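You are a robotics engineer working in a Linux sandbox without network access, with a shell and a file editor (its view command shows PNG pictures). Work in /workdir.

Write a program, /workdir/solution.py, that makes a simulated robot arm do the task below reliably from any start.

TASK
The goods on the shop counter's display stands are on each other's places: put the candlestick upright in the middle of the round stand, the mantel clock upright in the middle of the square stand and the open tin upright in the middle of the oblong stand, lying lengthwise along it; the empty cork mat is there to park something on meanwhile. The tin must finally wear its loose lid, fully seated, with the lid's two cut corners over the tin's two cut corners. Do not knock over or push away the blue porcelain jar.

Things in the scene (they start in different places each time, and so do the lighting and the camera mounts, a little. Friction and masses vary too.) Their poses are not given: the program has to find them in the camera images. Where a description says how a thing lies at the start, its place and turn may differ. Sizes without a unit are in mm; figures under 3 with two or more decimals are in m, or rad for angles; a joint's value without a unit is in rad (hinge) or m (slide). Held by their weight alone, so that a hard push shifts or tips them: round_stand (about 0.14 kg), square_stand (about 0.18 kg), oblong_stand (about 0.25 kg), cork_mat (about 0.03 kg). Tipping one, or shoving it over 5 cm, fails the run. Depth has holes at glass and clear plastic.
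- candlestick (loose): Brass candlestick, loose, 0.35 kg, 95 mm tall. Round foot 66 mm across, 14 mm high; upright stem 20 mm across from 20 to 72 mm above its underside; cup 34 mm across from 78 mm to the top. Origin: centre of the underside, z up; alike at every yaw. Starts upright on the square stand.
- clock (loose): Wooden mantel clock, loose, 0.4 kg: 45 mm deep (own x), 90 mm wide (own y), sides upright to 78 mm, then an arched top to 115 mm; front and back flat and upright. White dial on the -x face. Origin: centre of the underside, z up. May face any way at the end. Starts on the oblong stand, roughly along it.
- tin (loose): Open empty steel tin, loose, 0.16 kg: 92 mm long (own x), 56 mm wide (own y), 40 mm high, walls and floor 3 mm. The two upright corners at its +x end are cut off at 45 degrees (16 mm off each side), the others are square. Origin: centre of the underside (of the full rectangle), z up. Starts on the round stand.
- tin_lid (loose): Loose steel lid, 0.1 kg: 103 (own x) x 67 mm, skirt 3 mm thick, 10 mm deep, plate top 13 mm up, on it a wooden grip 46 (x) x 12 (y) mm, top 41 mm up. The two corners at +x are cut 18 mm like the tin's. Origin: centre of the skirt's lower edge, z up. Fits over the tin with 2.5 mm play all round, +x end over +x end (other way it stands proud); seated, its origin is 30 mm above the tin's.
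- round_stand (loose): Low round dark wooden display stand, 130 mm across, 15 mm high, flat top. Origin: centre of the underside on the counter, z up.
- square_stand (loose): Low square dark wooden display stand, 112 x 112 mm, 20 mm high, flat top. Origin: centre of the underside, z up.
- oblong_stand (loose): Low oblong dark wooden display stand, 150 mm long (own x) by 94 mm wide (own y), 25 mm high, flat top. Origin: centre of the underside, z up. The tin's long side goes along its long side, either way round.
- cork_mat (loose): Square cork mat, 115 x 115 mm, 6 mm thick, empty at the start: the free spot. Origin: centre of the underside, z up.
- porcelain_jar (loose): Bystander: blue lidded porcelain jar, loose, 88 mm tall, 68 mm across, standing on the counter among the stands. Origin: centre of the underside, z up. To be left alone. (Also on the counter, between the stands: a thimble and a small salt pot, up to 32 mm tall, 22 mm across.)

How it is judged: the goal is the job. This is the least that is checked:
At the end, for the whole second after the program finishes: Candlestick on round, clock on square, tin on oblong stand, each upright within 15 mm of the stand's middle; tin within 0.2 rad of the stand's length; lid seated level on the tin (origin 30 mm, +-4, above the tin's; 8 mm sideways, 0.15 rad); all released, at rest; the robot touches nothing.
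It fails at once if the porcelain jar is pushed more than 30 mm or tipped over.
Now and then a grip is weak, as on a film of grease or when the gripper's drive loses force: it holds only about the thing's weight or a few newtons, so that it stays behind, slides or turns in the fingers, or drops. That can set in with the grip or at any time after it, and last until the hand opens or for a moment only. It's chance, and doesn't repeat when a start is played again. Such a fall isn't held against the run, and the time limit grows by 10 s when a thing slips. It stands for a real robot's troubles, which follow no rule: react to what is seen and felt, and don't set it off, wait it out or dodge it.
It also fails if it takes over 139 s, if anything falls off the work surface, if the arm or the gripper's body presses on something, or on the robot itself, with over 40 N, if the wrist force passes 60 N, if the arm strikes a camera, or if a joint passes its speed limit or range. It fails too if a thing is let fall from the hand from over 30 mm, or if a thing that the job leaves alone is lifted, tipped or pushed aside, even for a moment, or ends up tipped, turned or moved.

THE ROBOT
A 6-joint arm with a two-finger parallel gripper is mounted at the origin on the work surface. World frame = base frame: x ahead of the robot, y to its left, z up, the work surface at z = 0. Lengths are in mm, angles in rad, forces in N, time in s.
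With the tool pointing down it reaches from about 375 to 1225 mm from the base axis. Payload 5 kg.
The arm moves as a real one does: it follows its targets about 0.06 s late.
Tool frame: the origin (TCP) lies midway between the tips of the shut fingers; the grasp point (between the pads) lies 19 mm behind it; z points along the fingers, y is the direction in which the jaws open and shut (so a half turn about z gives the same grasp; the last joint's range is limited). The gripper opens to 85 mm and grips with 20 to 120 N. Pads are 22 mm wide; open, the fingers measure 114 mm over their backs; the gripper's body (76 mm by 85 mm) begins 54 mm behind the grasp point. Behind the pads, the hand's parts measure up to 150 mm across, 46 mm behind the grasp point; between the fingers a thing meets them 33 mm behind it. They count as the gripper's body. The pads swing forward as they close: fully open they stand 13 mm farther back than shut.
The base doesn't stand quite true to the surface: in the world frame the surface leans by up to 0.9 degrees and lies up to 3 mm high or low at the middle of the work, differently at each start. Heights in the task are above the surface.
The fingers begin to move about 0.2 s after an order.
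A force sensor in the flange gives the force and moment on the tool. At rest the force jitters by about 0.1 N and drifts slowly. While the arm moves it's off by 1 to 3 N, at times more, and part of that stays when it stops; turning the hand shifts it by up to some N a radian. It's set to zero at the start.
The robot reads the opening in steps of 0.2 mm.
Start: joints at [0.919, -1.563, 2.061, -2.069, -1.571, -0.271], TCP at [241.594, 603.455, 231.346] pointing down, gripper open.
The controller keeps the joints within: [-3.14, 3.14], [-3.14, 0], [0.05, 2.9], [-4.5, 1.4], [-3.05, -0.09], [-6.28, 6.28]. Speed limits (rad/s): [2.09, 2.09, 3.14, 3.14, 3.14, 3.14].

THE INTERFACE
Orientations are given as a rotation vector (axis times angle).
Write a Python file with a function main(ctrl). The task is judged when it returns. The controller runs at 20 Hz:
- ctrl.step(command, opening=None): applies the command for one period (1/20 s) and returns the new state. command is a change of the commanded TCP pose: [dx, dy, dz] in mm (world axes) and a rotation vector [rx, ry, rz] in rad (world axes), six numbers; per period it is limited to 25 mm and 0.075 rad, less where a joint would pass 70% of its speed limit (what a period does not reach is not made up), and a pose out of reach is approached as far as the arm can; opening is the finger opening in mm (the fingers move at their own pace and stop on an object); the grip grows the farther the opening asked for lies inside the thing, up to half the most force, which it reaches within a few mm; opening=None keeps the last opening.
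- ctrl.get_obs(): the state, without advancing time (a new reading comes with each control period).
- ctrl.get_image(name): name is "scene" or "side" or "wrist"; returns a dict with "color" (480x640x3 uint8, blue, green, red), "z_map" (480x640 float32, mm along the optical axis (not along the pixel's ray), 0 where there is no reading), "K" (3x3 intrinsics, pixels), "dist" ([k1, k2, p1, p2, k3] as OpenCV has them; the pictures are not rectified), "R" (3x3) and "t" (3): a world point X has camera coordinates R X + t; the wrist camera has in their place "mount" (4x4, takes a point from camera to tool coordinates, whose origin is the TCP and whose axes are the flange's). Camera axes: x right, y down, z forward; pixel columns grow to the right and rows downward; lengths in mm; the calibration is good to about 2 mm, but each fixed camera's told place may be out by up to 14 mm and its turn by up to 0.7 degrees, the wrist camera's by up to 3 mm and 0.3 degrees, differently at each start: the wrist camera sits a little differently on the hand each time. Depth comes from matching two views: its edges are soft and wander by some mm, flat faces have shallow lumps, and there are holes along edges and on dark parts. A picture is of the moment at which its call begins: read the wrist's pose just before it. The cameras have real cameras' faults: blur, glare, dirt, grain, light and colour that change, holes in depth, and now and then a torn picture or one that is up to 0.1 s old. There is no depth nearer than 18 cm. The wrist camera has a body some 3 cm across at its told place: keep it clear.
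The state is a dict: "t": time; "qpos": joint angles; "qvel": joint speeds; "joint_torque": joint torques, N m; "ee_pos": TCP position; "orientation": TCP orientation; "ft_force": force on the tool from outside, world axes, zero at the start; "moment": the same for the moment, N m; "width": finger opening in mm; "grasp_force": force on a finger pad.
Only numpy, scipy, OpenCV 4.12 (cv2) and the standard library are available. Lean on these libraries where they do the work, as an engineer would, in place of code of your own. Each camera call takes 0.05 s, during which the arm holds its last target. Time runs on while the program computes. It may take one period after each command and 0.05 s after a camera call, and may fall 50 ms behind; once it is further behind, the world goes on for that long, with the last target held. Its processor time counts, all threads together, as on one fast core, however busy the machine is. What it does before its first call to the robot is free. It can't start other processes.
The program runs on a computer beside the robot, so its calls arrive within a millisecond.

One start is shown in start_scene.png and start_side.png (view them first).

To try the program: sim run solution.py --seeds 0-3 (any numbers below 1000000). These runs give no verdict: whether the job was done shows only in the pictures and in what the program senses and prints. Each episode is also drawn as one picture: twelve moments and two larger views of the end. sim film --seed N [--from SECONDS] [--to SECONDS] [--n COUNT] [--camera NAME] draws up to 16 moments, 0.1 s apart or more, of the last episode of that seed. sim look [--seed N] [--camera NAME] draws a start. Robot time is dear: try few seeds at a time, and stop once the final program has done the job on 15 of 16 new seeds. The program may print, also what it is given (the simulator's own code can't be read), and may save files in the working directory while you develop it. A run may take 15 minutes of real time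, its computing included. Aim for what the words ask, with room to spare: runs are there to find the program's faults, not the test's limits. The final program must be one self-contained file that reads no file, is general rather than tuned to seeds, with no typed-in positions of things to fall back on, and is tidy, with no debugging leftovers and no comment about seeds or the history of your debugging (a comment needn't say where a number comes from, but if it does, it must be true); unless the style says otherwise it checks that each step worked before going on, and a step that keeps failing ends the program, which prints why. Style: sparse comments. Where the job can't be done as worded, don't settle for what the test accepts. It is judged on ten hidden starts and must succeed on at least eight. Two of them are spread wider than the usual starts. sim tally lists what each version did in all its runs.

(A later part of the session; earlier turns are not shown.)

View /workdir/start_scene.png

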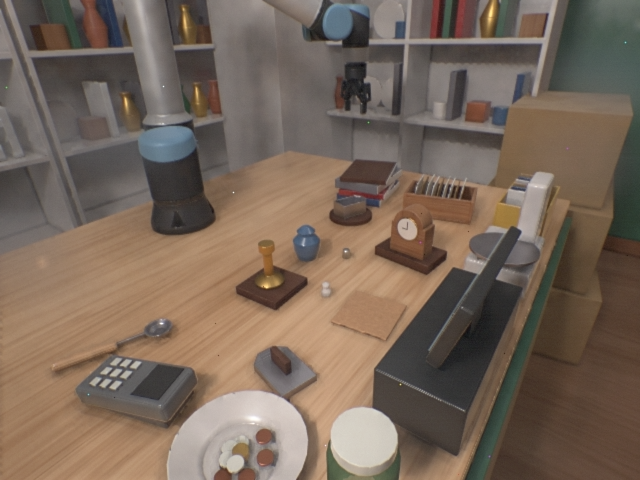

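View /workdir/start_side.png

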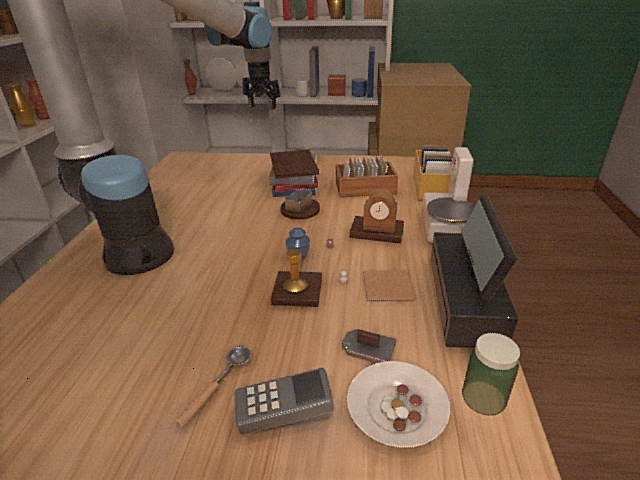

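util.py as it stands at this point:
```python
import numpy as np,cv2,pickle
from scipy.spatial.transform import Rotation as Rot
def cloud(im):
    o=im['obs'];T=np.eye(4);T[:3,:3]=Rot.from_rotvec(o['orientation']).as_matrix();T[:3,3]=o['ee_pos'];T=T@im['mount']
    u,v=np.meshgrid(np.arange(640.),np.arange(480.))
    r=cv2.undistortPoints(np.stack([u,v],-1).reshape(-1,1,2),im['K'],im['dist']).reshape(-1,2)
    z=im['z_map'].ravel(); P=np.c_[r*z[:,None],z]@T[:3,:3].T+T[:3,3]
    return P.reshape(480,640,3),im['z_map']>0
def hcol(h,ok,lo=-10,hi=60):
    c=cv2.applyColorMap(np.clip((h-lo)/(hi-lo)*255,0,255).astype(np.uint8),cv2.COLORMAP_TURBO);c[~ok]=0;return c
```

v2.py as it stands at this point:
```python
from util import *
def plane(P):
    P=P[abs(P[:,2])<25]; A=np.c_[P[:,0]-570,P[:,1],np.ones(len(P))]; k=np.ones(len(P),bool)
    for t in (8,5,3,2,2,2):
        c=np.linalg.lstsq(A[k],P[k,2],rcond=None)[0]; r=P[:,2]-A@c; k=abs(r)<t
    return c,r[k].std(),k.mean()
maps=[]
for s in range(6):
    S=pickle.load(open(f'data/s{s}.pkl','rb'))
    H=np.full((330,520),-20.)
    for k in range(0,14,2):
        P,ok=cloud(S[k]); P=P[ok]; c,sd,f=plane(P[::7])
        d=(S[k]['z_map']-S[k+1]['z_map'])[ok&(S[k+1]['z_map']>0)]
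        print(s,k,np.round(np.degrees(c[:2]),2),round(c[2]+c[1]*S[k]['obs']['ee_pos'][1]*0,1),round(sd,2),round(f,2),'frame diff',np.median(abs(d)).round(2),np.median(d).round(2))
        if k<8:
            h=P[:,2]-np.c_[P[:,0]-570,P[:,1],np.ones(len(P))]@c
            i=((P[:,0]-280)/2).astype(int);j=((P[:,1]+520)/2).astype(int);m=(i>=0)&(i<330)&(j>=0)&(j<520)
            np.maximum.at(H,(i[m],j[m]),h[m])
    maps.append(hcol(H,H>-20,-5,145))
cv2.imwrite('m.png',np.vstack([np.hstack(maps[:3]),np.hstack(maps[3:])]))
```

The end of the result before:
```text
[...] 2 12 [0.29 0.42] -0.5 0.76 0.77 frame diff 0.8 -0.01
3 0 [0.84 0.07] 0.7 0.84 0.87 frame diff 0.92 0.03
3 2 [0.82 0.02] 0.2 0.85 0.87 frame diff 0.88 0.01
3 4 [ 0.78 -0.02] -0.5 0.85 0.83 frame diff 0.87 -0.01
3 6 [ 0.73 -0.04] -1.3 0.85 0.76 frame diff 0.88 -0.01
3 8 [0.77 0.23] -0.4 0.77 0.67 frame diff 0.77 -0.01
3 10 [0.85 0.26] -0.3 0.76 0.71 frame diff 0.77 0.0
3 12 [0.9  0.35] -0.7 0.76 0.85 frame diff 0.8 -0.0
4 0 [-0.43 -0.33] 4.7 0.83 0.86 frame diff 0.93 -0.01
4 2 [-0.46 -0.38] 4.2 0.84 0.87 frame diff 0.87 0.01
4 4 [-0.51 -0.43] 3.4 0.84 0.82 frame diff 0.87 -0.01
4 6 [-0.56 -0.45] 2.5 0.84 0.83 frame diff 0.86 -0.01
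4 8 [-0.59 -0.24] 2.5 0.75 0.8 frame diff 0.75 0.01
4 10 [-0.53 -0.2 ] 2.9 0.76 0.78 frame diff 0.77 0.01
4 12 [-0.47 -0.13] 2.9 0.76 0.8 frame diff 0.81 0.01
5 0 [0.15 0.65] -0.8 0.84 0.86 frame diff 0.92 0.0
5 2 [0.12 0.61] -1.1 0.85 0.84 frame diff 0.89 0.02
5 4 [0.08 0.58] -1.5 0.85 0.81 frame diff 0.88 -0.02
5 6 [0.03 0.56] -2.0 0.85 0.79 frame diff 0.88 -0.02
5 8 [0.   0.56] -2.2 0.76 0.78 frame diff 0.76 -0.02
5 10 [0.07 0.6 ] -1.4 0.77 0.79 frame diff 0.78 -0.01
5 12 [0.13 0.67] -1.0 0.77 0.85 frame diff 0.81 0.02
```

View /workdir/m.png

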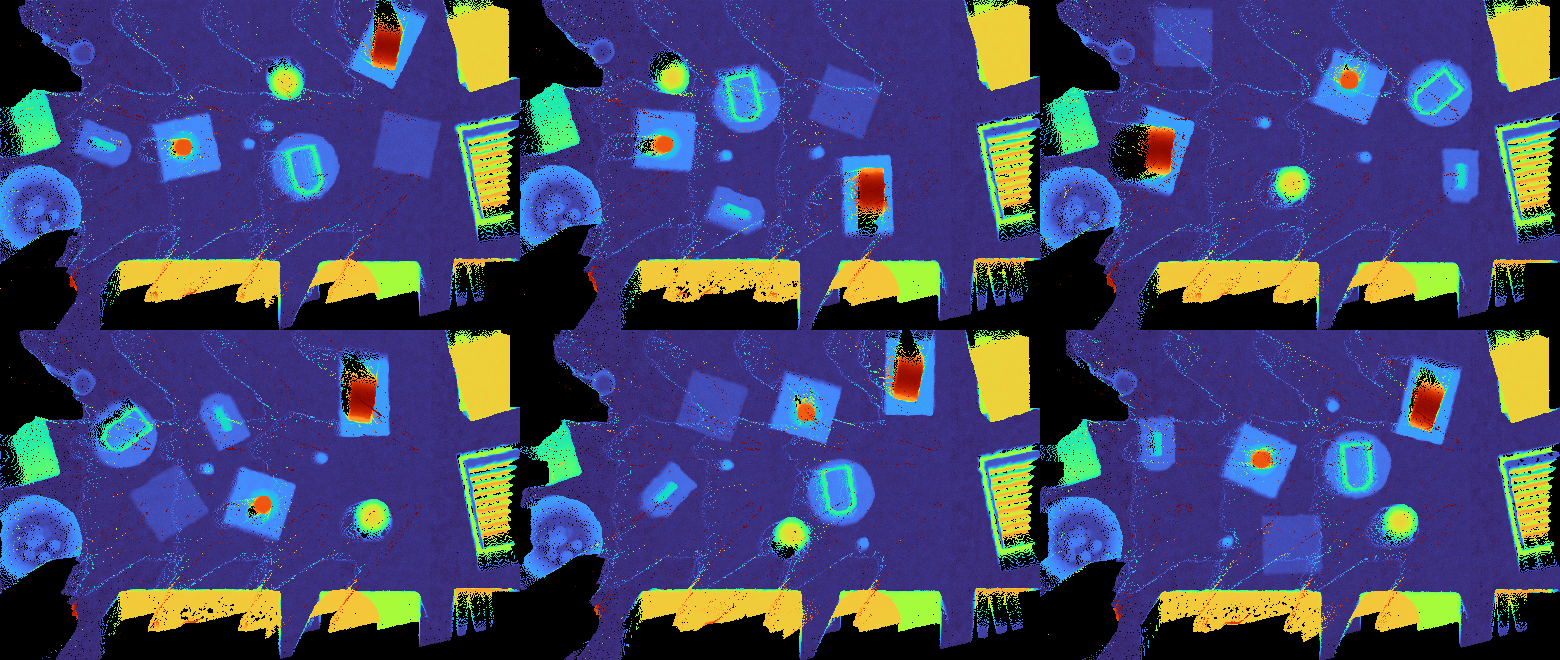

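```bash
cd /workdir; cat > v3.py <<'E'
from util import *
from v2 import plane
def pts(s):
    S=pickle.load(open(f'data/s{s}.pkl','rb'));out=[]
    for im in S:
        P,ok=cloud(im); z=im['z_map']; ok&=cv2.erode(cv2.medianBlur(ok.astype(np.uint8),3),np.ones((7,7)))>0
        ok&=abs(z-cv2.medianBlur(z,5))<3
        P=P[ok];c,_,_=plane(P[::7]);P[:,2]-=np.c_[P[:,0]-570,P[:,1],np.ones(len(P))]@c;out.append(P)
    return out
def plot(a,b):
    I=np.zeros((560,560));i=((135-b)*4).astype(int);j=((a+70)*4).astype(int);m=(i>=0)&(i<560)&(j>=0)&(j<560);np.add.at(I,(i[m],j[m]),1)
    I=cv2.cvtColor(np.clip(I*90,0,255).astype(np.uint8),cv2.COLOR_GRAY2BGR);I[20::40,:,0]=200;I[:,::40,0]=200;return I
V=pts(1);P=np.vstack(V[:8])
ims=[]
Q=P[(np.hypot(P[:,0]-570,P[:,1]+235)<50)];c=Q[Q[:,2]>110].mean(0);ims.append(plot(np.hypot(*(Q-c)[:,:2].T),Q[:,2]-20))
Q=P[(np.hypot(P[:,0]-660,P[:,1]-182)<70)&(P[:,2]>35)];T=Q[Q[:,2]>125];c=T.mean(0);Q2=Q-[c[0],c[1],25]
ims.append(plot(Q2[:,0],Q2[:,2]));ims.append(plot(Q2[:,1],Q2[:,2]))
cv2.imwrite('m.png',np.hstack(ims))
E
sed -i 's/^maps=\[\]/maps=[]\nif __name__!="__main__": range_=[]\nelse: range_=range(6)/; s/^for s in range(6)/for s in range_/; s/^cv2.imwrite/if maps: cv2.imwrite/' v2.py; python3 v3.py
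```

View /workdir/m.png

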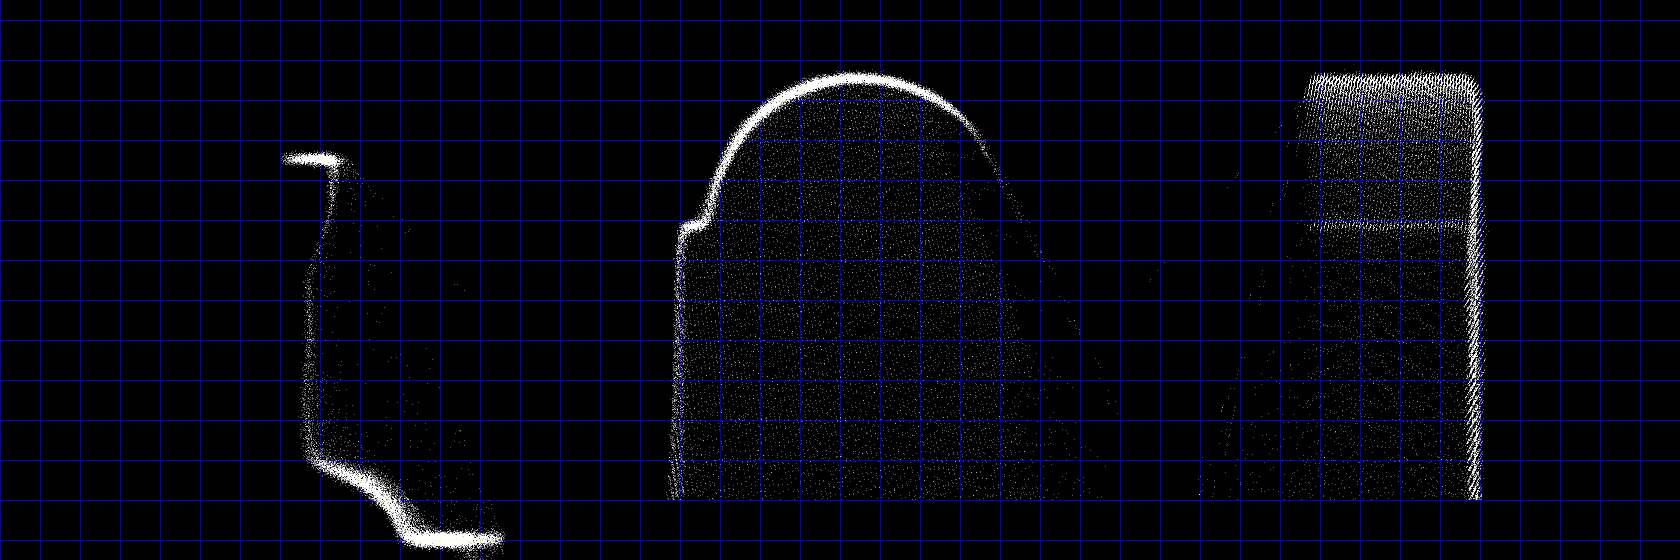

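```bash
cd /workdir; cat > solution.py <<'E'
"""Put the candlestick, the clock and the tin on their own stands, then close the tin.

Everything is found in the wrist camera's depth pictures. Poses are 4x4 matrices in the
counter's frame (z = height above the counter); lengths in mm, angles in rad, forces in N.
"""
import cv2
import numpy as np
from scipy.optimize import least_squares
from scipy.spatial.transform import Rotation as Rot
from scipy.special import expit

DT = 0.05
MIN_REACH = 385
MAX_YAW = 4.6
MAX_TILT = 0.9
BUMP_FORCE = 25
TOUCH_FORCE = 5
FIRM_GRIP = 15
LOOK_RANGE = 230
ATTEMPTS = 4
SURVEY = [(530, y, 300) for y in (310, 120, -70, -260)]
CELL = 2.5
MAP_ORIGIN = np.array([150.0, -640.0])
MAP_SHAPE = (360, 512)


class Failure(Exception):
    """The job cannot go on."""


class Setback(Exception):
    """A step went wrong but may be tried again."""


# Geometry

def pose(xyz=(0, 0, 0), yaw=0.0, pitch=0.0, roll=0.0):
    T = np.eye(4)
    T[:3, :3] = Rot.from_euler("ZYX", [yaw, pitch, roll]).as_matrix()
    T[:3, 3] = xyz
    return T


def rigid(xyz, rotvec):
    T = pose(xyz)
    T[:3, :3] = Rot.from_rotvec(rotvec).as_matrix()
    return T


def downward(xyz, yaw):
    return pose(xyz, yaw, roll=np.pi)


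def raised(T, dz):
    return pose((0, 0, dz)) @ T


def apply(T, points):
    return points @ T[:3, :3].T + T[:3, 3]


def local(T, points):
    return (points - T[:3, 3]) @ T[:3, :3]


def wrap(angle):
    return (angle + np.pi) % (2 * np.pi) - np.pi


def yaw_of(T):
    return np.arctan2(T[1, 0], T[0, 0])


def tilt_of(T):
    return np.arccos(np.clip(T[2, 2], -1, 1))


def offset(A, B):
    return np.linalg.norm(A[:2, 3] - B[:2, 3])


def thinned(points, count):
    return points[np.linspace(0, len(points) - 1, min(count, len(points))).astype(int)]


# Shapes, as signed distances

def polygon(corners):
    corners = np.array(corners, float)
    edges = np.roll(corners, -1, 0) - corners
    normals = edges[:, ::-1] * [1, -1] / np.linalg.norm(edges, axis=1)[:, None]
    limits = (normals * corners).sum(1)[:, None]
    return lambda a, b: (normals @ np.array([a, b]) - limits).max(0)


def rectangle(length, width, cut=0):
    a, b = length / 2, width / 2
    end = [(a - cut, -b), (a, cut - b), (a, b - cut), (a - cut, b)] if cut else [(a, -b), (a, b)]
    return polygon([(-a, -b), *end, (-a, b)])


def circle(radius):
    return lambda a, b: np.hypot(a, b) - radius


def extrude(across, along, low, high):
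    out = np.maximum(low - along, along - high)
    return np.hypot(np.maximum(across, 0), np.maximum(out, 0)) + np.minimum(np.maximum(across, out), 0)


TIN_OUTLINE = rectangle(92, 56, 16)
LID_OUTLINE = rectangle(103, 67, 18)
LID_GRIP = rectangle(46, 12)
CANDLE_FOOT = polygon([(-33, 0), (33, 0), (32, 6), (23, 14), (10, 20), (-33, 20)])
CANDLE_CUP = polygon([(-17, 72), (10, 72), (17, 78), (17, 95), (-17, 95)])
CLOCK_CASE = rectangle(90, 78)


def tin_shape(x, y, z):
    outside = TIN_OUTLINE(x, y)
    return np.maximum(extrude(outside, z, 0, 40), -np.maximum(outside + 3, 3 - z))


def lid_shape(x, y, z):
    return np.minimum(extrude(LID_OUTLINE(x, y), z, 0, 13), extrude(LID_GRIP(x, y), z, 5, 41))


def clock_shape(x, y, z):
    return extrude(np.minimum(CLOCK_CASE(y, z - 39), np.hypot(y, z - 78) - 37), x, -22.5, 22.5)


def candlestick_shape(x, y, z):
    r = np.hypot(x, y)
    return np.minimum.reduce([CANDLE_FOOT(r, z), extrude(r - 10, z, 5, 90), CANDLE_CUP(r, z)])


class Thing:
    def __init__(self, name, shape, height):
        self.name, self.shape, self.height = name, shape, height
        self.pose = None
        self.skin = self.surface(2.0)

    def surface(self, step):
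        side = np.arange(-80, 81, step)
        levels = np.linspace(0, self.height, int(self.height / step) + 2)
        grid = np.stack(np.meshgrid(side, side, levels), -1).reshape(-1, 3)
        return grid[abs(self.shape(*grid.T)) < step * 0.55]

    def distance(self, points, T=None):
        return self.shape(*local(self.pose if T is None else T, points).T)


class Stand(Thing):
    """A flat slab; `turn` is the smallest turn after which it looks the same."""

    def __init__(self, name, outline, height, turn):
        super().__init__(name, lambda x, y, z: extrude(outline(x, y), z, 0, height), height)
        self.outline, self.turn = outline, turn

    def spots(self, count):
        return [self.pose @ pose((0, 0, self.height), 2 * np.pi * k / count) for k in range(count)]


class Good(Thing):
    """A thing to move. `grasps` are tool poses in its own frame, the fingertips `depth`
    below its top; `toppled` are the other ways in which it can come to rest."""

    def __init__(self, name, shape, height, width, opening, depth, yaws, toppled):
        super().__init__(name, shape, height)
        self.width, self.opening, self.depth, self.toppled = width, opening, depth, toppled
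        self.grasps = [downward((0, 0, height - depth), yaw) for yaw in yaws]
        self.hull = thinned(self.surface(7.0), 250)


def hand_points(opening):
    """Outline of the fingers, linkage, body and camera, in the tool frame."""
    pad = opening / 2
    rows = [(11, y, 0) for y in (pad, pad + 8)] + [(13, pad + 15, -15), (18, (pad + 90) / 2, -38)]
    rows += [(20, y, -58) for y in (45, 60, 75)] + [(38, y, -73) for y in (0, 22, 43)]
    points = [(sx * x, sy * y, z) for x, y, z in rows for sx in (-1, 0, 1) for sy in (-1, 1)]
    points += [(x, y, -122) for x in (55, 75, 95) for y in (-35, -13, 10)]
    return np.array(points, float)


# Depth pictures and height maps

def cloud(image, depth, camera_pose, rays={}):
    """Points of a depth picture, and for each whether it lies away from a depth edge."""
    key = image["K"].tobytes()
    if key not in rays:
        pixels = np.stack(np.meshgrid(*map(np.arange, depth.shape[::-1])), -1).astype(np.float32)
        flat = cv2.undistortPoints(pixels.reshape(-1, 1, 2), image["K"], image["dist"])
        rays[key] = np.dstack([flat.reshape(pixels.shape), np.ones_like(depth)])
    smooth = cv2.medianBlur(depth, 3)
    solid = cv2.erode(cv2.medianBlur((depth > 0).astype(np.uint8), 5), np.ones((3, 3))) > 0
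    good = solid & (depth > 0) & (abs(depth - smooth) < 0.02 * depth)
    step = cv2.morphologyEx(smooth, cv2.MORPH_GRADIENT, np.ones((3, 3)))
    return apply(camera_pose, rays[key][good] * depth[good, None]), (step < 0.022 * depth)[good]


def fit_plane(points, bands):
    """Coefficients of z = a x + b y + c for the surface lying near z = 0."""
    points = thinned(points, 12000)
    A = np.c_[points[:, :2], np.ones(len(points))]
    plane = np.zeros(3)
    for band in bands:
        near = abs(points[:, 2] - A @ plane) < band
        if near.sum() < 500:
            raise Failure("the counter is not visible")
        plane = np.linalg.lstsq(A[near], points[near, 2], rcond=None)[0]
    return plane


def levelled(points, bands):
    plane = fit_plane(points, bands)
    points = points.copy()
    points[:, 2] -= points[:, :2] @ plane[:2] + plane[2]
    return points


def cells(points):
    ij = ((points[..., :2] - MAP_ORIGIN) / CELL).astype(int)
    return np.clip(ij[..., 0], 0, MAP_SHAPE[0] - 1), np.clip(ij[..., 1], 0, MAP_SHAPE[1] - 1)


def tally(points, weights=None):
    index = np.ravel_multi_index(cells(points), MAP_SHAPE)
    return np.bincount(index, weights, np.prod(MAP_SHAPE)).reshape(MAP_SHAPE).astype(np.float32)


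def top_map(points):
    heights = np.zeros(MAP_SHAPE, np.float32)
    np.maximum.at(heights, cells(points), points[:, 2].astype(np.float32))
    return heights


def grown(heights, margin):
    size = 2 * round(margin / CELL) + 1
    return cv2.dilate(heights, cv2.getStructuringElement(cv2.MORPH_ELLIPSE, (size, size)))


def match_slab(heights, seen, outline, height, turn):
    """Pose of the best match for a slab that has bare counter around it and may carry something."""
    level = seen & (abs(heights - height) < 2.5)
    top = level.astype(np.float32) - (seen & (heights < height - 2.5))
    bare = (seen & (heights < 3)).astype(np.float32) - level
    side = np.arange(-38, 39) * CELL
    grid = np.stack(np.meshgrid(side, side, [0], indexing="ij"), -1).reshape(-1, 3)
    best = (-np.inf, None)
    for yaw in np.arange(0, turn + 1e-3, 0.2):
        d = outline(*local(pose(yaw=yaw), grid).T[:2]).reshape(len(side), -1)
        score = 0
        for layer, mask in ((top, d < -1), (bare, (d > 3) & (d < 12))):
            score = score + cv2.filter2D(layer, -1, np.float32(mask / mask.sum()), borderType=cv2.BORDER_CONSTANT)
        ij = np.unravel_index(score.argmax(), score.shape)
        if score[ij] > best[0]:
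            best = (score[ij], pose((*(MAP_ORIGIN + (np.array(ij) + 0.5) * CELL), 0), yaw))
    return best


def fit_stand(stand, points):
    """Refine a stand's pose so that its outline parts its top from the counter."""
    points = points[(abs(points[:, :2] - stand.pose[:2, 3]).max(1) < 105) & (points[:, 2] < stand.height + 4)]
    for _ in range(2):
        rim = thinned(points[abs(stand.outline(*local(stand.pose, points).T[:2])) < 9], 2000)
        if len(rim) < 500:
            return
        on_top = rim[:, 2] > stand.height / 2

        def placed(v):
            return stand.pose @ pose((v[0], v[1], 0), v[2] / 60)

        def residual(v):
            return np.r_[expit(-stand.outline(*local(placed(v), rim).T[:2])) - on_top, 0.02 * v]

        stand.pose = placed(least_squares(residual, np.zeros(3), ftol=1e-3).x)


def fit_shape(good, points, start, steps):
    """Returns the mean misfit and the pose of a good's shape fitted to points."""
    def placed(v):
        return start @ rigid(v[:3], v[3:] / 50)

    def residual(v):
        return np.r_[good.distance(points, placed(v)), 0.02 * v]

    T = placed(least_squares(residual, np.zeros(6), loss="soft_l1", ftol=1e-3, max_nfev=steps).x)
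    return np.minimum(abs(good.distance(points, T)), 6).mean(), T


def fit_good(good, points):
    """Pose of a good among points, or None; it is tried upright first."""
    few = thinned(points, 300)
    angle = np.radians(cv2.minAreaRect(np.float32(few[:, :2]))[2])

    def anchor(p):
        low, high = np.percentile(p, [2, 98], axis=0)
        return np.r_[(low + high)[:2] / 2, high[2]]

    fits = []
    for rests in ([np.eye(4)], good.toppled):
        for rest in rests:
            for quarter in range(4):
                start = pose(yaw=angle + quarter * np.pi / 2) @ rest
                start[:3, 3] = anchor(few) - anchor(apply(start, good.hull))
                fits.append(fit_shape(good, few, start, 10))
        misfit, T = fit_shape(good, thinned(points, 3000), min(fits, key=lambda f: f[0])[1], 20)
        if misfit < 1.1:
            break
    return T if misfit < 2.0 else None


# The arm

class Arm:
    """Tool poses are kept as (x, y, z, yaw, lean x, lean y), which interpolates well."""

    def __init__(self, ctrl):
        self.ctrl = ctrl
        self.obs = ctrl.get_obs()
        self.counter = np.eye(4)
        self.held_width = None
        self.target = np.zeros(6)
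        self.resync()

    @staticmethod
    def matrix(state):
        return rigid(state[:3], (*state[4:], 0)) @ downward((0, 0, 0), state[3])

    def state(self, T, near_yaw=None):
        near_yaw = self.target[3] if near_yaw is None else near_yaw
        axis = np.cross([0, 0, -1], T[:3, 2])
        lean = axis * np.arctan2(np.linalg.norm(axis), -T[2, 2]) / max(np.linalg.norm(axis), 1e-9)
        yaw = near_yaw + wrap(yaw_of(rigid((0, 0, 0), -lean) @ T) - near_yaw)
        return np.r_[T[:3, 3], yaw if abs(yaw) < MAX_YAW else wrap(yaw), lean[:2]]

    def tool(self):
        return np.linalg.solve(self.counter, rigid(self.obs["ee_pos"], self.obs["orientation"]))

    def resync(self):
        self.target = self.state(self.tool())

    def step(self, state=None, opening=None):
        command = np.zeros(6)
        if state is not None:
            old, new = (self.counter @ self.matrix(s) for s in (self.target, state))
            command = np.r_[new[:3, 3] - old[:3, 3], Rot.from_matrix(new[:3, :3] @ old[:3, :3].T).as_rotvec()]
            self.target = np.array(state)
        self.obs = self.ctrl.step(command, opening)
        if self.held_width is not None and self.obs["width"] < self.held_width - 5:
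            self.held_width = None
            raise Setback("it slipped out of the fingers")

    def wait(self, seconds):
        for _ in range(round(seconds / DT)):
            self.step()

    def follow(self, states, speed, guard=False):
        """Run through states at an even pace, with ramps at the ends and rounded corners."""
        states = np.array([self.target, *states])
        legs = np.diff(states, axis=0)
        length, turn = np.linalg.norm(legs[:, :3], axis=1), np.linalg.norm(legs[:, 3:], axis=1)
        times = np.r_[0, np.cumsum(np.max([length / speed, turn / 1.4, (turn + length / 420) / 2.1], 0) + 1e-6)]
        ticks = np.linspace(0, times[-1], int(times[-1] / DT) + 2)
        ramp = 6
        ticks = np.r_[np.zeros(ramp - 2), ticks, np.full(ramp - 1, times[-1])]
        track = np.array([np.convolve(np.interp(ticks, times, s), np.ones(ramp) / ramp, "valid") for s in states.T])
        base = self.obs["ft_force"][2]
        for state in track.T:
            self.step(state)
            if guard and self.obs["ft_force"][2] - base > BUMP_FORCE:
                self.resync_after_bump()
                raise Setback("the hand bumped into something")

    def resync_after_bump(self):
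        self.follow([self.target + [0, 0, 30, 0, 0, 0]], 400)

    def move(self, T, speed, guard=False):
        self.follow([self.state(T)], speed, guard)

    def settle(self):
        """Come to rest, and make up for any motion that the controller cut short."""
        for _ in range(12):
            self.step()
            if abs(self.obs["qvel"]).max() < 0.01:
                break
        wanted = self.target
        error = abs(self.state(self.tool()) - wanted)
        if error[:3].max() > 1 or error[3:].max() > 0.005:
            self.wait(0.2)
            self.resync()
            self.follow([wanted], 150)
            self.wait(0.25)

    def open(self, opening):
        self.held_width = None
        for _ in range(30):
            self.step(opening=opening)
            if abs(self.obs["width"] - opening) < 3:
                break

    def grip(self, width):
        widths = []
        for _ in range(40):
            self.step(opening=0)
            widths.append(self.obs["width"])
            if len(widths) > 8 and widths[-4] - widths[-1] < 0.3:
                break
        if abs(widths[-1] - width) > 5 or self.obs["grasp_force"] < FIRM_GRIP:
            raise Setback(f"poor grip ({widths[-1]:.0f} mm, {self.obs['grasp_force']:.0f} N)")
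        self.held_width = widths[-1]

    def lower_until_touch(self, expected_z):
        forces = [self.obs["ft_force"][2]] * 8
        while self.target[2] > expected_z - 8:
            pace = 1.0 if self.target[2] > expected_z + 5 else 0.4
            self.step(self.target - [0, 0, pace, 0, 0, 0])
            forces.append(self.obs["ft_force"][2])
            if forces[-1] - np.median(forces[-25:]) > TOUCH_FORCE:
                self.step(np.r_[self.target[:2], self.tool()[2, 3], self.target[3:]])
                return
        raise Failure("found no support under the load")

    def picture(self):
        """Points seen by the wrist camera; the median of three pictures drops a faulty one."""
        self.settle()
        self.wait(0.05)
        images = [self.ctrl.get_image("wrist") for _ in range(3)]
        a, b, c = (image["z_map"] for image in images)
        depth = np.maximum(np.minimum(a, b), np.minimum(np.maximum(a, b), c))
        self.mount = images[0]["mount"]
        return cloud(images[0], depth, self.tool() @ self.mount)


# The job

class Job:
    def __init__(self, ctrl):
        half, quarter = np.pi, np.pi / 2
        self.round = Stand("round stand", circle(65), 15, 0)
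        self.square = Stand("square stand", rectangle(112, 112), 20, quarter)
        self.oblong = Stand("oblong stand", rectangle(150, 94), 25, half)
        self.mat = Stand("cork mat", rectangle(115, 115), 6, quarter)
        self.candlestick = Good("candlestick", candlestick_shape, 95, 34, 62, 31,
                                np.arange(12) * half / 6, [pose(pitch=1.75)])
        self.clock = Good("clock", clock_shape, 115, 45, 72, 40, [-quarter, quarter],
                          [pose(pitch=quarter), pose(roll=quarter)])
        self.tin = Good("tin", tin_shape, 40, 56, 78, 32, [0, half],
                        [pose(roll=quarter), pose(roll=half)])
        self.lid = Good("lid", lid_shape, 41, 12, 42, 22, [0, half], [pose(roll=half - 0.7)])
        self.stands = [self.round, self.square, self.oblong, self.mat]
        self.goods = [self.candlestick, self.clock, self.tin, self.lid]
        self.clutter = np.zeros(MAP_SHAPE, np.float32)
        self.camera_error = np.zeros(3)
        self.arm = Arm(ctrl)

    def tall_clutter(self):
        """What the fixed cameras see of things too tall for the wrist camera's survey."""
        found = []
        for name in ("scene", "side"):
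            image = self.arm.ctrl.get_image(name)
            camera = np.linalg.inv(np.block([[image["R"], image["t"][:, None]], [0, 0, 0, 1]]))
            points, flat = cloud(image, image["z_map"], camera)
            points = points[flat & (points[:, 2] > 165) & (points[:, 2] < 350)]
            off_robot = (np.hypot(*points[:, :2].T) > 320) & (np.hypot(*(points - self.arm.target[:3])[:, :2].T) > 170)
            found.append(points[off_robot])
        return np.vstack(found)

    def survey(self):
        arm = self.arm
        tall = self.tall_clutter()
        views = []
        for xyz in SURVEY:
            arm.move(downward(xyz, np.pi / 2), 450)
            views.append(arm.picture())
        views = [(points[::2], flat[::2]) for points, flat in views]
        bands = (20, 10, 5, 3, 2, 2)
        a, b, c = fit_plane(np.vstack([points for points, _ in views]), bands)
        arm.counter = rigid((0, 0, c), (b, -a, 0))
        arm.resync()
        points = np.vstack([levelled(local(arm.counter, points), bands[2:]) for points, _ in views])
        self.find_everything(points, np.concatenate([flat for _, flat in views]), tall)

    def find_everything(self, points, flat, tall):
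        count = tally(points[flat])
        heights, seen = tally(points[flat], points[flat, 2]) / np.maximum(count, 1), count > 0
        for stand in self.stands:
            score, stand.pose = match_slab(heights, seen, stand.outline, stand.height, stand.turn)
            if score < 0.6:
                raise Failure(f"the {stand.name} was not found")
        _, lid_spot = match_slab(heights, seen, rectangle(98, 66), 13, np.pi)
        raised_points = points[points[:, 2] > 5]
        for good, spot, floor in ((self.candlestick, self.square.pose, 20), (self.clock, self.oblong.pose, 25),
                                  (self.tin, self.round.pose, 15), (self.lid, lid_spot, 0)):
            near = np.hypot(*(raised_points[:, :2] - spot[:2, 3]).T) < 72
            good.pose = self.recognise(good, raised_points[near & (raised_points[:, 2] > floor + 6)])
            if good.pose is None:
                raise Failure(f"the {good.name} was not found")
        known = np.vstack([apply(thing.pose, thing.skin) for thing in self.stands + self.goods])
        rest = points[flat & (points[:, 2] > 5)]
        self.clutter = cv2.medianBlur(top_map(rest), 3) * (grown(top_map(known), 9) == 0)
        unseen = grown(np.float32(seen), 5) == 0
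        self.clutter = np.maximum(self.clutter, grown(top_map(tall) * (tally(tall) > 1) * unseen, 15))

    @staticmethod
    def recognise(good, points):
        """Fit a good to the largest cluster of the points."""
        if len(points) < 200:
            return None
        labels = cv2.connectedComponents(np.uint8(grown(tally(points), 5) > 1))[1][cells(points)]
        sizes = np.bincount(labels, minlength=2)
        points = points[labels == sizes[1:].argmax() + 1]
        return fit_good(good, points) if len(points) >= 200 else None

    def terrain(self, things):
        return np.maximum(self.clutter, top_map(np.vstack([apply(t.pose, t.skin) for t in things])))

    def obstacles(self, without=None):
        return self.terrain([thing for thing in self.stands + self.goods if thing is not without])

    def travel(self, goal, load=None, grasp=None):
        """Go over `goal`, as low as is safe. A load is taken round tall things rather than over
        them, and high enough to clear everything even if it slides down in the fingers."""
        arm = self.arm
        start, end = arm.target.copy(), arm.state(goal)
        body = hand_points(85)
        gaps = np.full(len(body), 8.0 if load else 20.0)
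        if load:
            body = np.vstack([body, local(grasp, load.hull)])
            gaps = np.r_[gaps, np.full(len(load.hull), load.depth - 2)]
        heights = grown(self.obstacles(load), 14)
        shares = np.linspace(0, 1, 41)
        turned = np.array([apply(arm.matrix(np.r_[0, 0, 0, start[3:] + s * (end - start)[3:]]), body) for s in shares])
        ahead = (end - start)[:2]
        aside = np.array([-ahead[1], ahead[0]]) / max(np.linalg.norm(ahead), 1)
        detours = [(a, b) for a in (0.5, 0.2, 0.8) for b in range(-240, 241, 40) if b] if load else []
        routes = []
        for along, sideways in [(0.5, 0), *detours]:
            via = start[:2] + along * ahead + sideways * aside
            via *= max(1, (MIN_REACH + 20) / np.linalg.norm(via))
            corners = np.array([start[:2], via, end[:2]])
            legs = np.linalg.norm(np.diff(corners, axis=0), axis=1) + 1e-6
            share = legs[0] / legs.sum()
            xy = np.stack([np.interp(shares, [0, share, 1], c) for c in corners.T], -1)
            z = (heights[cells(turned[..., :2] + xy[:, None])] + gaps - turned[..., 2]).max()
            too_near = max(0, MIN_REACH - np.linalg.norm(xy, axis=1).min())
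            routes.append((legs.sum() + 8 * z + 100 * too_near, z, via, share))
        _, z, via, share = min(routes, key=lambda route: route[0])
        middle = start + share * (end - start)
        middle[:2] = via
        if start[2] < z:
            arm.follow([np.r_[start[:2], z, start[3:]]], 120 if load else 300)
        middle[2], end[2] = max(middle[2], z), max(end[2], z)
        arm.follow([middle, end], 250 if load else 450)

    def view(self, point, yaw=None, distance=LOOK_RANGE):
        """Points seen from straight above a point."""
        arm = self.arm
        heights = grown(self.obstacles(), 14)
        options = []
        for turn in arm.target[3] + np.arange(12) * np.pi / 6 if yaw is None else [yaw]:
            T = self.viewpoint(point, turn, distance)
            hand = apply(T, hand_points(85))
            lift = max(0, (heights[cells(hand)] + 20 - hand[:, 2]).max())
            too_near = max(0, MIN_REACH - np.linalg.norm(T[:2, 3]))
            options.append((abs(arm.state(T)[3] - arm.target[3]) + lift / 10 + too_near, raised(T, lift)))
        T = min(options, key=lambda option: option[0])[1]
        self.travel(T)
        if arm.target[2] > T[2, 3] + 1:
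            arm.move(T, 300)
        points, flat = arm.picture()
        return levelled(points - arm.tool()[:3, :3] @ self.camera_error, (5, 3, 2, 2)), flat

    def viewpoint(self, point, yaw, distance):
        T = downward(point + [0, 0, distance], yaw)
        T[:3, 3] -= T[:3, :3] @ (self.arm.mount[:3, 3] - [15 + 0.4 * (distance - LOOK_RANGE), 0, 0])
        return T

    def spot(self, good, points, flat):
        """Pose of a good among those points that nothing else accounts for, or None."""
        points = points[points[:, 2] > grown(self.terrain(self.stands), 6)[cells(points)] + 6]
        for other in self.goods:
            if other is not good:
                points = points[other.distance(points) > (2.5 if other is self.tin else 8)]
        return self.recognise(good, points)

    def look_at(self, good, yaw=None):
        """Update a good's pose from close up, and those of the stands in view under it."""
        top = np.r_[apply(good.pose, good.hull).mean(0)[:2], apply(good.pose, good.hull)[:, 2].max()]
        points, flat = self.view(top, yaw)
        near = np.hypot(*(points - top)[:, :2].T) < 130
        for stand in self.stands:
            if offset(stand.pose, good.pose) < 40:
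                fit_stand(stand, points[near])
        near = np.hypot(*(points - top)[:, :2].T) < 85
        T = self.spot(good, points[near], flat[near])
        if T is None:
            return False
        moved = offset(T, good.pose)
        good.pose = T
        return moved < 20

    def search(self, good):
        """Look for a good from high up: where it should be, then all over the counter."""
        for xy in [good.pose[:2, 3], *((x, y) for x, y, _ in SURVEY)]:
            T = self.spot(good, *self.view(np.r_[xy, 0], distance=430))
            if T is not None:
                good.pose = T
                return
        raise Failure(f"the {good.name} is lost")

    def locate(self, good, yaw=None):
        for _ in range(2):
            if self.look_at(good, yaw):
                return
            self.search(good)
        if not self.look_at(good):
            raise Failure(f"the {good.name} cannot be made out")

    def calibrate(self, good):
        """Two looks from opposite sides show how far off the camera's told place is."""
        self.locate(good)
        first = good.pose
        self.locate(good, self.arm.target[3] + np.pi)
        error = (good.pose - first)[:3, 3] * [0.5, 0.5, 0]
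        self.camera_error += error @ self.arm.tool()[:3, :3]
        for thing in self.stands + [good]:
            if offset(thing.pose, good.pose) < 40:
                thing.pose = pose(-error) @ thing.pose

    def choose_grasp(self, good, goals):
        """The grasp and the goal that leave the hand most room, for the least turning."""
        arm = self.arm
        heights = self.obstacles(good)
        maps = [grown(heights, margin) for margin in (3, 10, 20)]
        hand = hand_points(good.opening + 4)

        def crowding(T):
            points = apply(T, hand)
            hits = [(points[:, 2] < m[cells(points)] + 2).any() for m in maps]
            if hits[0] or -T[2, 2] < np.cos(MAX_TILT) or np.linalg.norm(T[:2, 3]) < MIN_REACH - 15:
                return np.inf
            return 4 * hits[1] + hits[2]

        options = []
        for grasp in good.grasps:
            pick = good.pose @ grasp
            yaw = arm.state(pick)[3]
            cost = crowding(pick) + abs(yaw - arm.target[3])
            for goal in goals:
                place = goal @ grasp
                options.append((cost + crowding(place) + abs(arm.state(place, yaw)[3] - yaw), grasp, goal))
        cost, grasp, goal = min(options, key=lambda option: option[0])
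        if not np.isfinite(cost):
            raise Failure(f"there is no way to grip the {good.name} as it lies")
        return grasp, goal

    def transfer(self, good, goals):
        """Pick a good up and set it down at one of `goals`; its pose becomes where it should be."""
        arm = self.arm
        grasp, goal = self.choose_grasp(good, goals)
        pick, place = good.pose @ grasp, goal @ grasp
        back = pose((0, 0, -good.depth - 12))
        try:
            arm.step(opening=good.opening)
            self.travel(pick @ back)
            arm.move(pick @ back, 300)
            arm.settle()
            arm.move(pick, 100, guard=True)
            arm.grip(good.width)
            try:
                self.travel(place, good, grasp)
                if arm.target[2] > place[2, 3] + good.depth:
                    arm.move(raised(place, good.depth - 2), 120)
                arm.settle()
                arm.lower_until_touch(place[2, 3])
                good.pose = goal
            except Setback:
                good.pose = good.pose @ np.eye(4)
                good.pose[:2, 3] = (arm.tool() @ np.linalg.inv(grasp))[:2, 3]
                raise
        finally:
            pass
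        arm.open(good.opening)
        arm.move(arm.matrix(arm.target) @ back, 200)

    def try_transfer(self, good, goals):
        try:
            self.transfer(good, goals)
        except Setback as why:
            print(f"{good.name}: {why}")
            self.arm.open(good.opening)
            self.arm.follow([self.arm.target + [0, 0, 90, 0, 0, 0]], 200)
        self.locate(good)

    def deliver(self, good, stand, turns, tolerance=7):
        for _ in range(ATTEMPTS):
            self.try_transfer(good, stand.spots(turns))
            lengthwise = turns != 2 or abs(np.sin(yaw_of(good.pose) - yaw_of(stand.pose))) < 0.08
            upright = tilt_of(good.pose) < 0.08 and abs(good.pose[2, 3] - stand.height) < 5
            if offset(good.pose, stand.pose) < tolerance and upright and lengthwise:
                print(f"the {good.name} is on the {stand.name}")
                return
        raise Failure(f"could not put the {good.name} on the {stand.name}")

    def close_tin(self):
        lid, tin = self.lid, self.tin
        for _ in range(ATTEMPTS):
            seat = pose((*tin.pose[:2, 3], self.oblong.height + 30), yaw_of(tin.pose))
            self.try_transfer(lid, [seat])
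            error = np.linalg.solve(seat, lid.pose)
            if offset(seat, lid.pose) < 6 and abs(error[2, 3]) < 3 and tilt_of(error) < 0.04 and abs(yaw_of(error)) < 0.1:
                print("the lid is seated")
                return
            if offset(seat, lid.pose) < 80:
                self.deliver(lid, self.mat, 12, tolerance=25)
                self.locate(tin)
        raise Failure("could not seat the lid")

    def run(self):
        self.survey()
        self.calibrate(self.tin)
        self.deliver(self.tin, self.mat, 12, tolerance=20)
        self.locate(self.candlestick)
        self.deliver(self.candlestick, self.round, 12)
        self.locate(self.clock)
        self.deliver(self.clock, self.square, 4)
        self.locate(self.tin)
        self.deliver(self.tin, self.oblong, 2)
        self.locate(self.lid)
        self.close_tin()


def main(ctrl):
    try:
        Job(ctrl).run()
        print("done")
    except Failure as why:
        print(f"stopped: {why}")
E
cat > off.py <<'E'
import solution as S, numpy as np, pickle, time, cv2
from util import hcol
class C:
    def get_obs(s): return pickle.load(open('data/p0.pkl','rb'))['obs']
    def get_image(s,n): return pickle.load(open('data/p0.pkl','rb'))[n]
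ms=S.match_slab
def m2(*a):
    r=ms(*a); print('  slab',a[3],round(float(r[0]),2),r[1][:2,3]); return r
S.match_slab=m2
fs=S.fit_shape
def f2(g,p,st,n):
    r=fs(g,p,st,n)
    if n==20: print('  fit',g.name,len(p),round(r[0],2),r[1][:3,3].round(1),round(S.yaw_of(r[1]),3),round(S.tilt_of(r[1]),3))
    return r
S.fit_shape=f2
maps=[]
for s in range(6):
    J=S.Job(C());tall=J.tall_clutter()
    D=pickle.load(open(f'data/s{s}.pkl','rb'));V=[]
    t=time.process_time()
    for im in D[0:8:2]:
        o=im['obs'];p,f=S.cloud(im,im['z_map'],S.rigid(o['ee_pos'],o['orientation'])@im['mount']);V.append((S.levelled(p[::2],(20,10,5,3,2,2)),f[::2]))
    t1=time.process_time()
    J.find_everything(np.vstack([v[0] for v in V]),np.concatenate([v[1] for v in V]),tall)
    print(s,t1-t,time.process_time()-t1)
    H=J.obstacles();maps.append(hcol(H,H>0,0,200))
cv2.imwrite('m.png',np.vstack([np.hstack(maps[:3]),np.hstack(maps[3:])]))
E
OMP_NUM_THREADS=1 OPENBLAS_NUM_THREADS=1 python3 off.py
```

View /workdir/m.png

```text
  slab 15 1.49 [613.75  88.75]
  slab 20 1.59 [ 573.75 -146.25]
  slab 25 1.1 [366.25 256.25]
  slab 6 1.98 [568.75 293.75]
  slab 13 1.54 [ 568.75 -313.75]
  fit candlestick 3000 1.04 [ 573.8 -152.9   20.1] -1.842 0.019
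  fit clock 3000 0.76 [370.3 254.7  24.8] 1.378 0.012
  fit tin 3000 1.16 [620.   91.4  21.9] 0.245 0.021
  fit tin 3000 1.24 [620.2  90.9  51.9] 0.24 3.133
  fit lid 3000 0.91 [ 569.7 -312.2    0. ] 1.214 0.005
0 0.13852014200000007 1.915414345
  slab 15 1.47 [478.75 -66.25]
  slab 20 1.39 [ 561.25 -231.25]
  slab 25 1.33 [671.25 176.25]
  slab 6 1.99 [483.75 131.25]
  slab 13 1.63 [701.25 -88.75]
  fit candlestick 2885 1.03 [ 568.5 -232.2   20.5] 2.987 0.011
  fit clock 3000 0.76 [662.5 183.2  25.5] 1.583 0.006
  fit tin 3000 1.2 [476.8 -71.3  22.2] 0.231 0.022
  fit tin 3000 1.2 [476.8 -71.3  22.2] 0.231 0.022
  fit lid 3000 0.94 [ 7.02e+02 -8.60e+01  1.00e-01] 1.215 0.002
1 0.10083374099999975 1.8535873550000006
  slab 15 1.5 [466.25 278.75]
  slab 20 1.57 [453.75 101.25]
  slab 25 0.95 [ 581.25 -278.75]
  slab 6 1.99 [ 353.75 -233.75]
  slab 13 1.72 [628.75 321.25]
  fit candlestick 3000 0.88 [440.8  99.1  20.4] -0.42 0.006
  fit clock 3000 0.87 [ 581.8 -279.9   25.8] -1.67 0.026
  fit tin 2984 1.12 [469.2 271.9  22.2] -0.885 0.017
  fit tin 2984 1.12 [469.2 271.9  22.2] -0.885 0.017
  fit lid 3000 0.87 [6.315e+02 3.224e+02 1.000e-01] -0.008 0.003
2 0.11030661899999927 1.9221926900000001
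  slab 15 1.25 [ 488.75 -273.75]
  slab 20 1.55 [626.25  -1.25]
  slab 25 1.23 [413.75 208.75]
  slab 6 1.97 [ 626.25 -181.25]
  slab 13 1.67 [461.25 -73.75]
  fit candlestick 3000 0.95 [629.8   5.9  20.2] -0.813 0.017
  fit clock 3000 0.79 [418.3 204.6  25.3] -1.714 0.013
  fit tin 2395 0.99 [ 482.2 -269.1   21.8] -0.948 0.016
  fit lid 3000 0.89 [ 4.597e+02 -7.380e+01  1.000e-01] -2.665 0.005
3 0.06401854199999946 1.4586718790000006
  slab 15 1.5 [603.75 121.25]
  slab 20 1.44 [436.25  51.25]
  slab 25 1.3 [371.25 258.75]
  slab 6 1.96 [ 431.25 -136.25]
  slab 13 1.64 [ 603.75 -226.25]
  fit candlestick 3000 1.01 [444.4  51.5  19.8] 0.48 0.006
  fit clock 3000 0.85 [373.7 257.   24.2] 1.386 0.014
  fit tin 3000 1.37 [601.8 118.6  21.8] 0.166 0.033
  fit tin 3000 1.37 [601.8 118.6  21.8] 0.166 0.033
  fit lid 3000 0.91 [ 605.  -226.9   -0. ] -0.764 0.004
4 0.08312717499999955 1.4330064950000008
  slab 15 1.48 [548.75 113.75]
  slab 20 1.59 [541.25 -81.25]
  slab 25 1.13 [423.75 256.25]
  slab 6 1.99 [708.75 -16.25]
  slab 13 1.55 [ 506.25 -286.25]
  fit candlestick 3000 1.09 [539.4 -76.9  20.3] -0.432 0.004
  fit clock 3000 0.83 [432.2 254.6  25.1] -1.903 0.026
  fit tin 3000 1.25 [554.1 114.7  22.1] 0.065 0.028
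  fit tin 3000 1.25 [554.1 114.7  22.1] 0.065 0.028
  fit lid 3000 0.95 [ 5.081e+02 -2.853e+02  1.000e-01] 0.026 0.001
5 0.07071578100000053 1.6869035740000005
```

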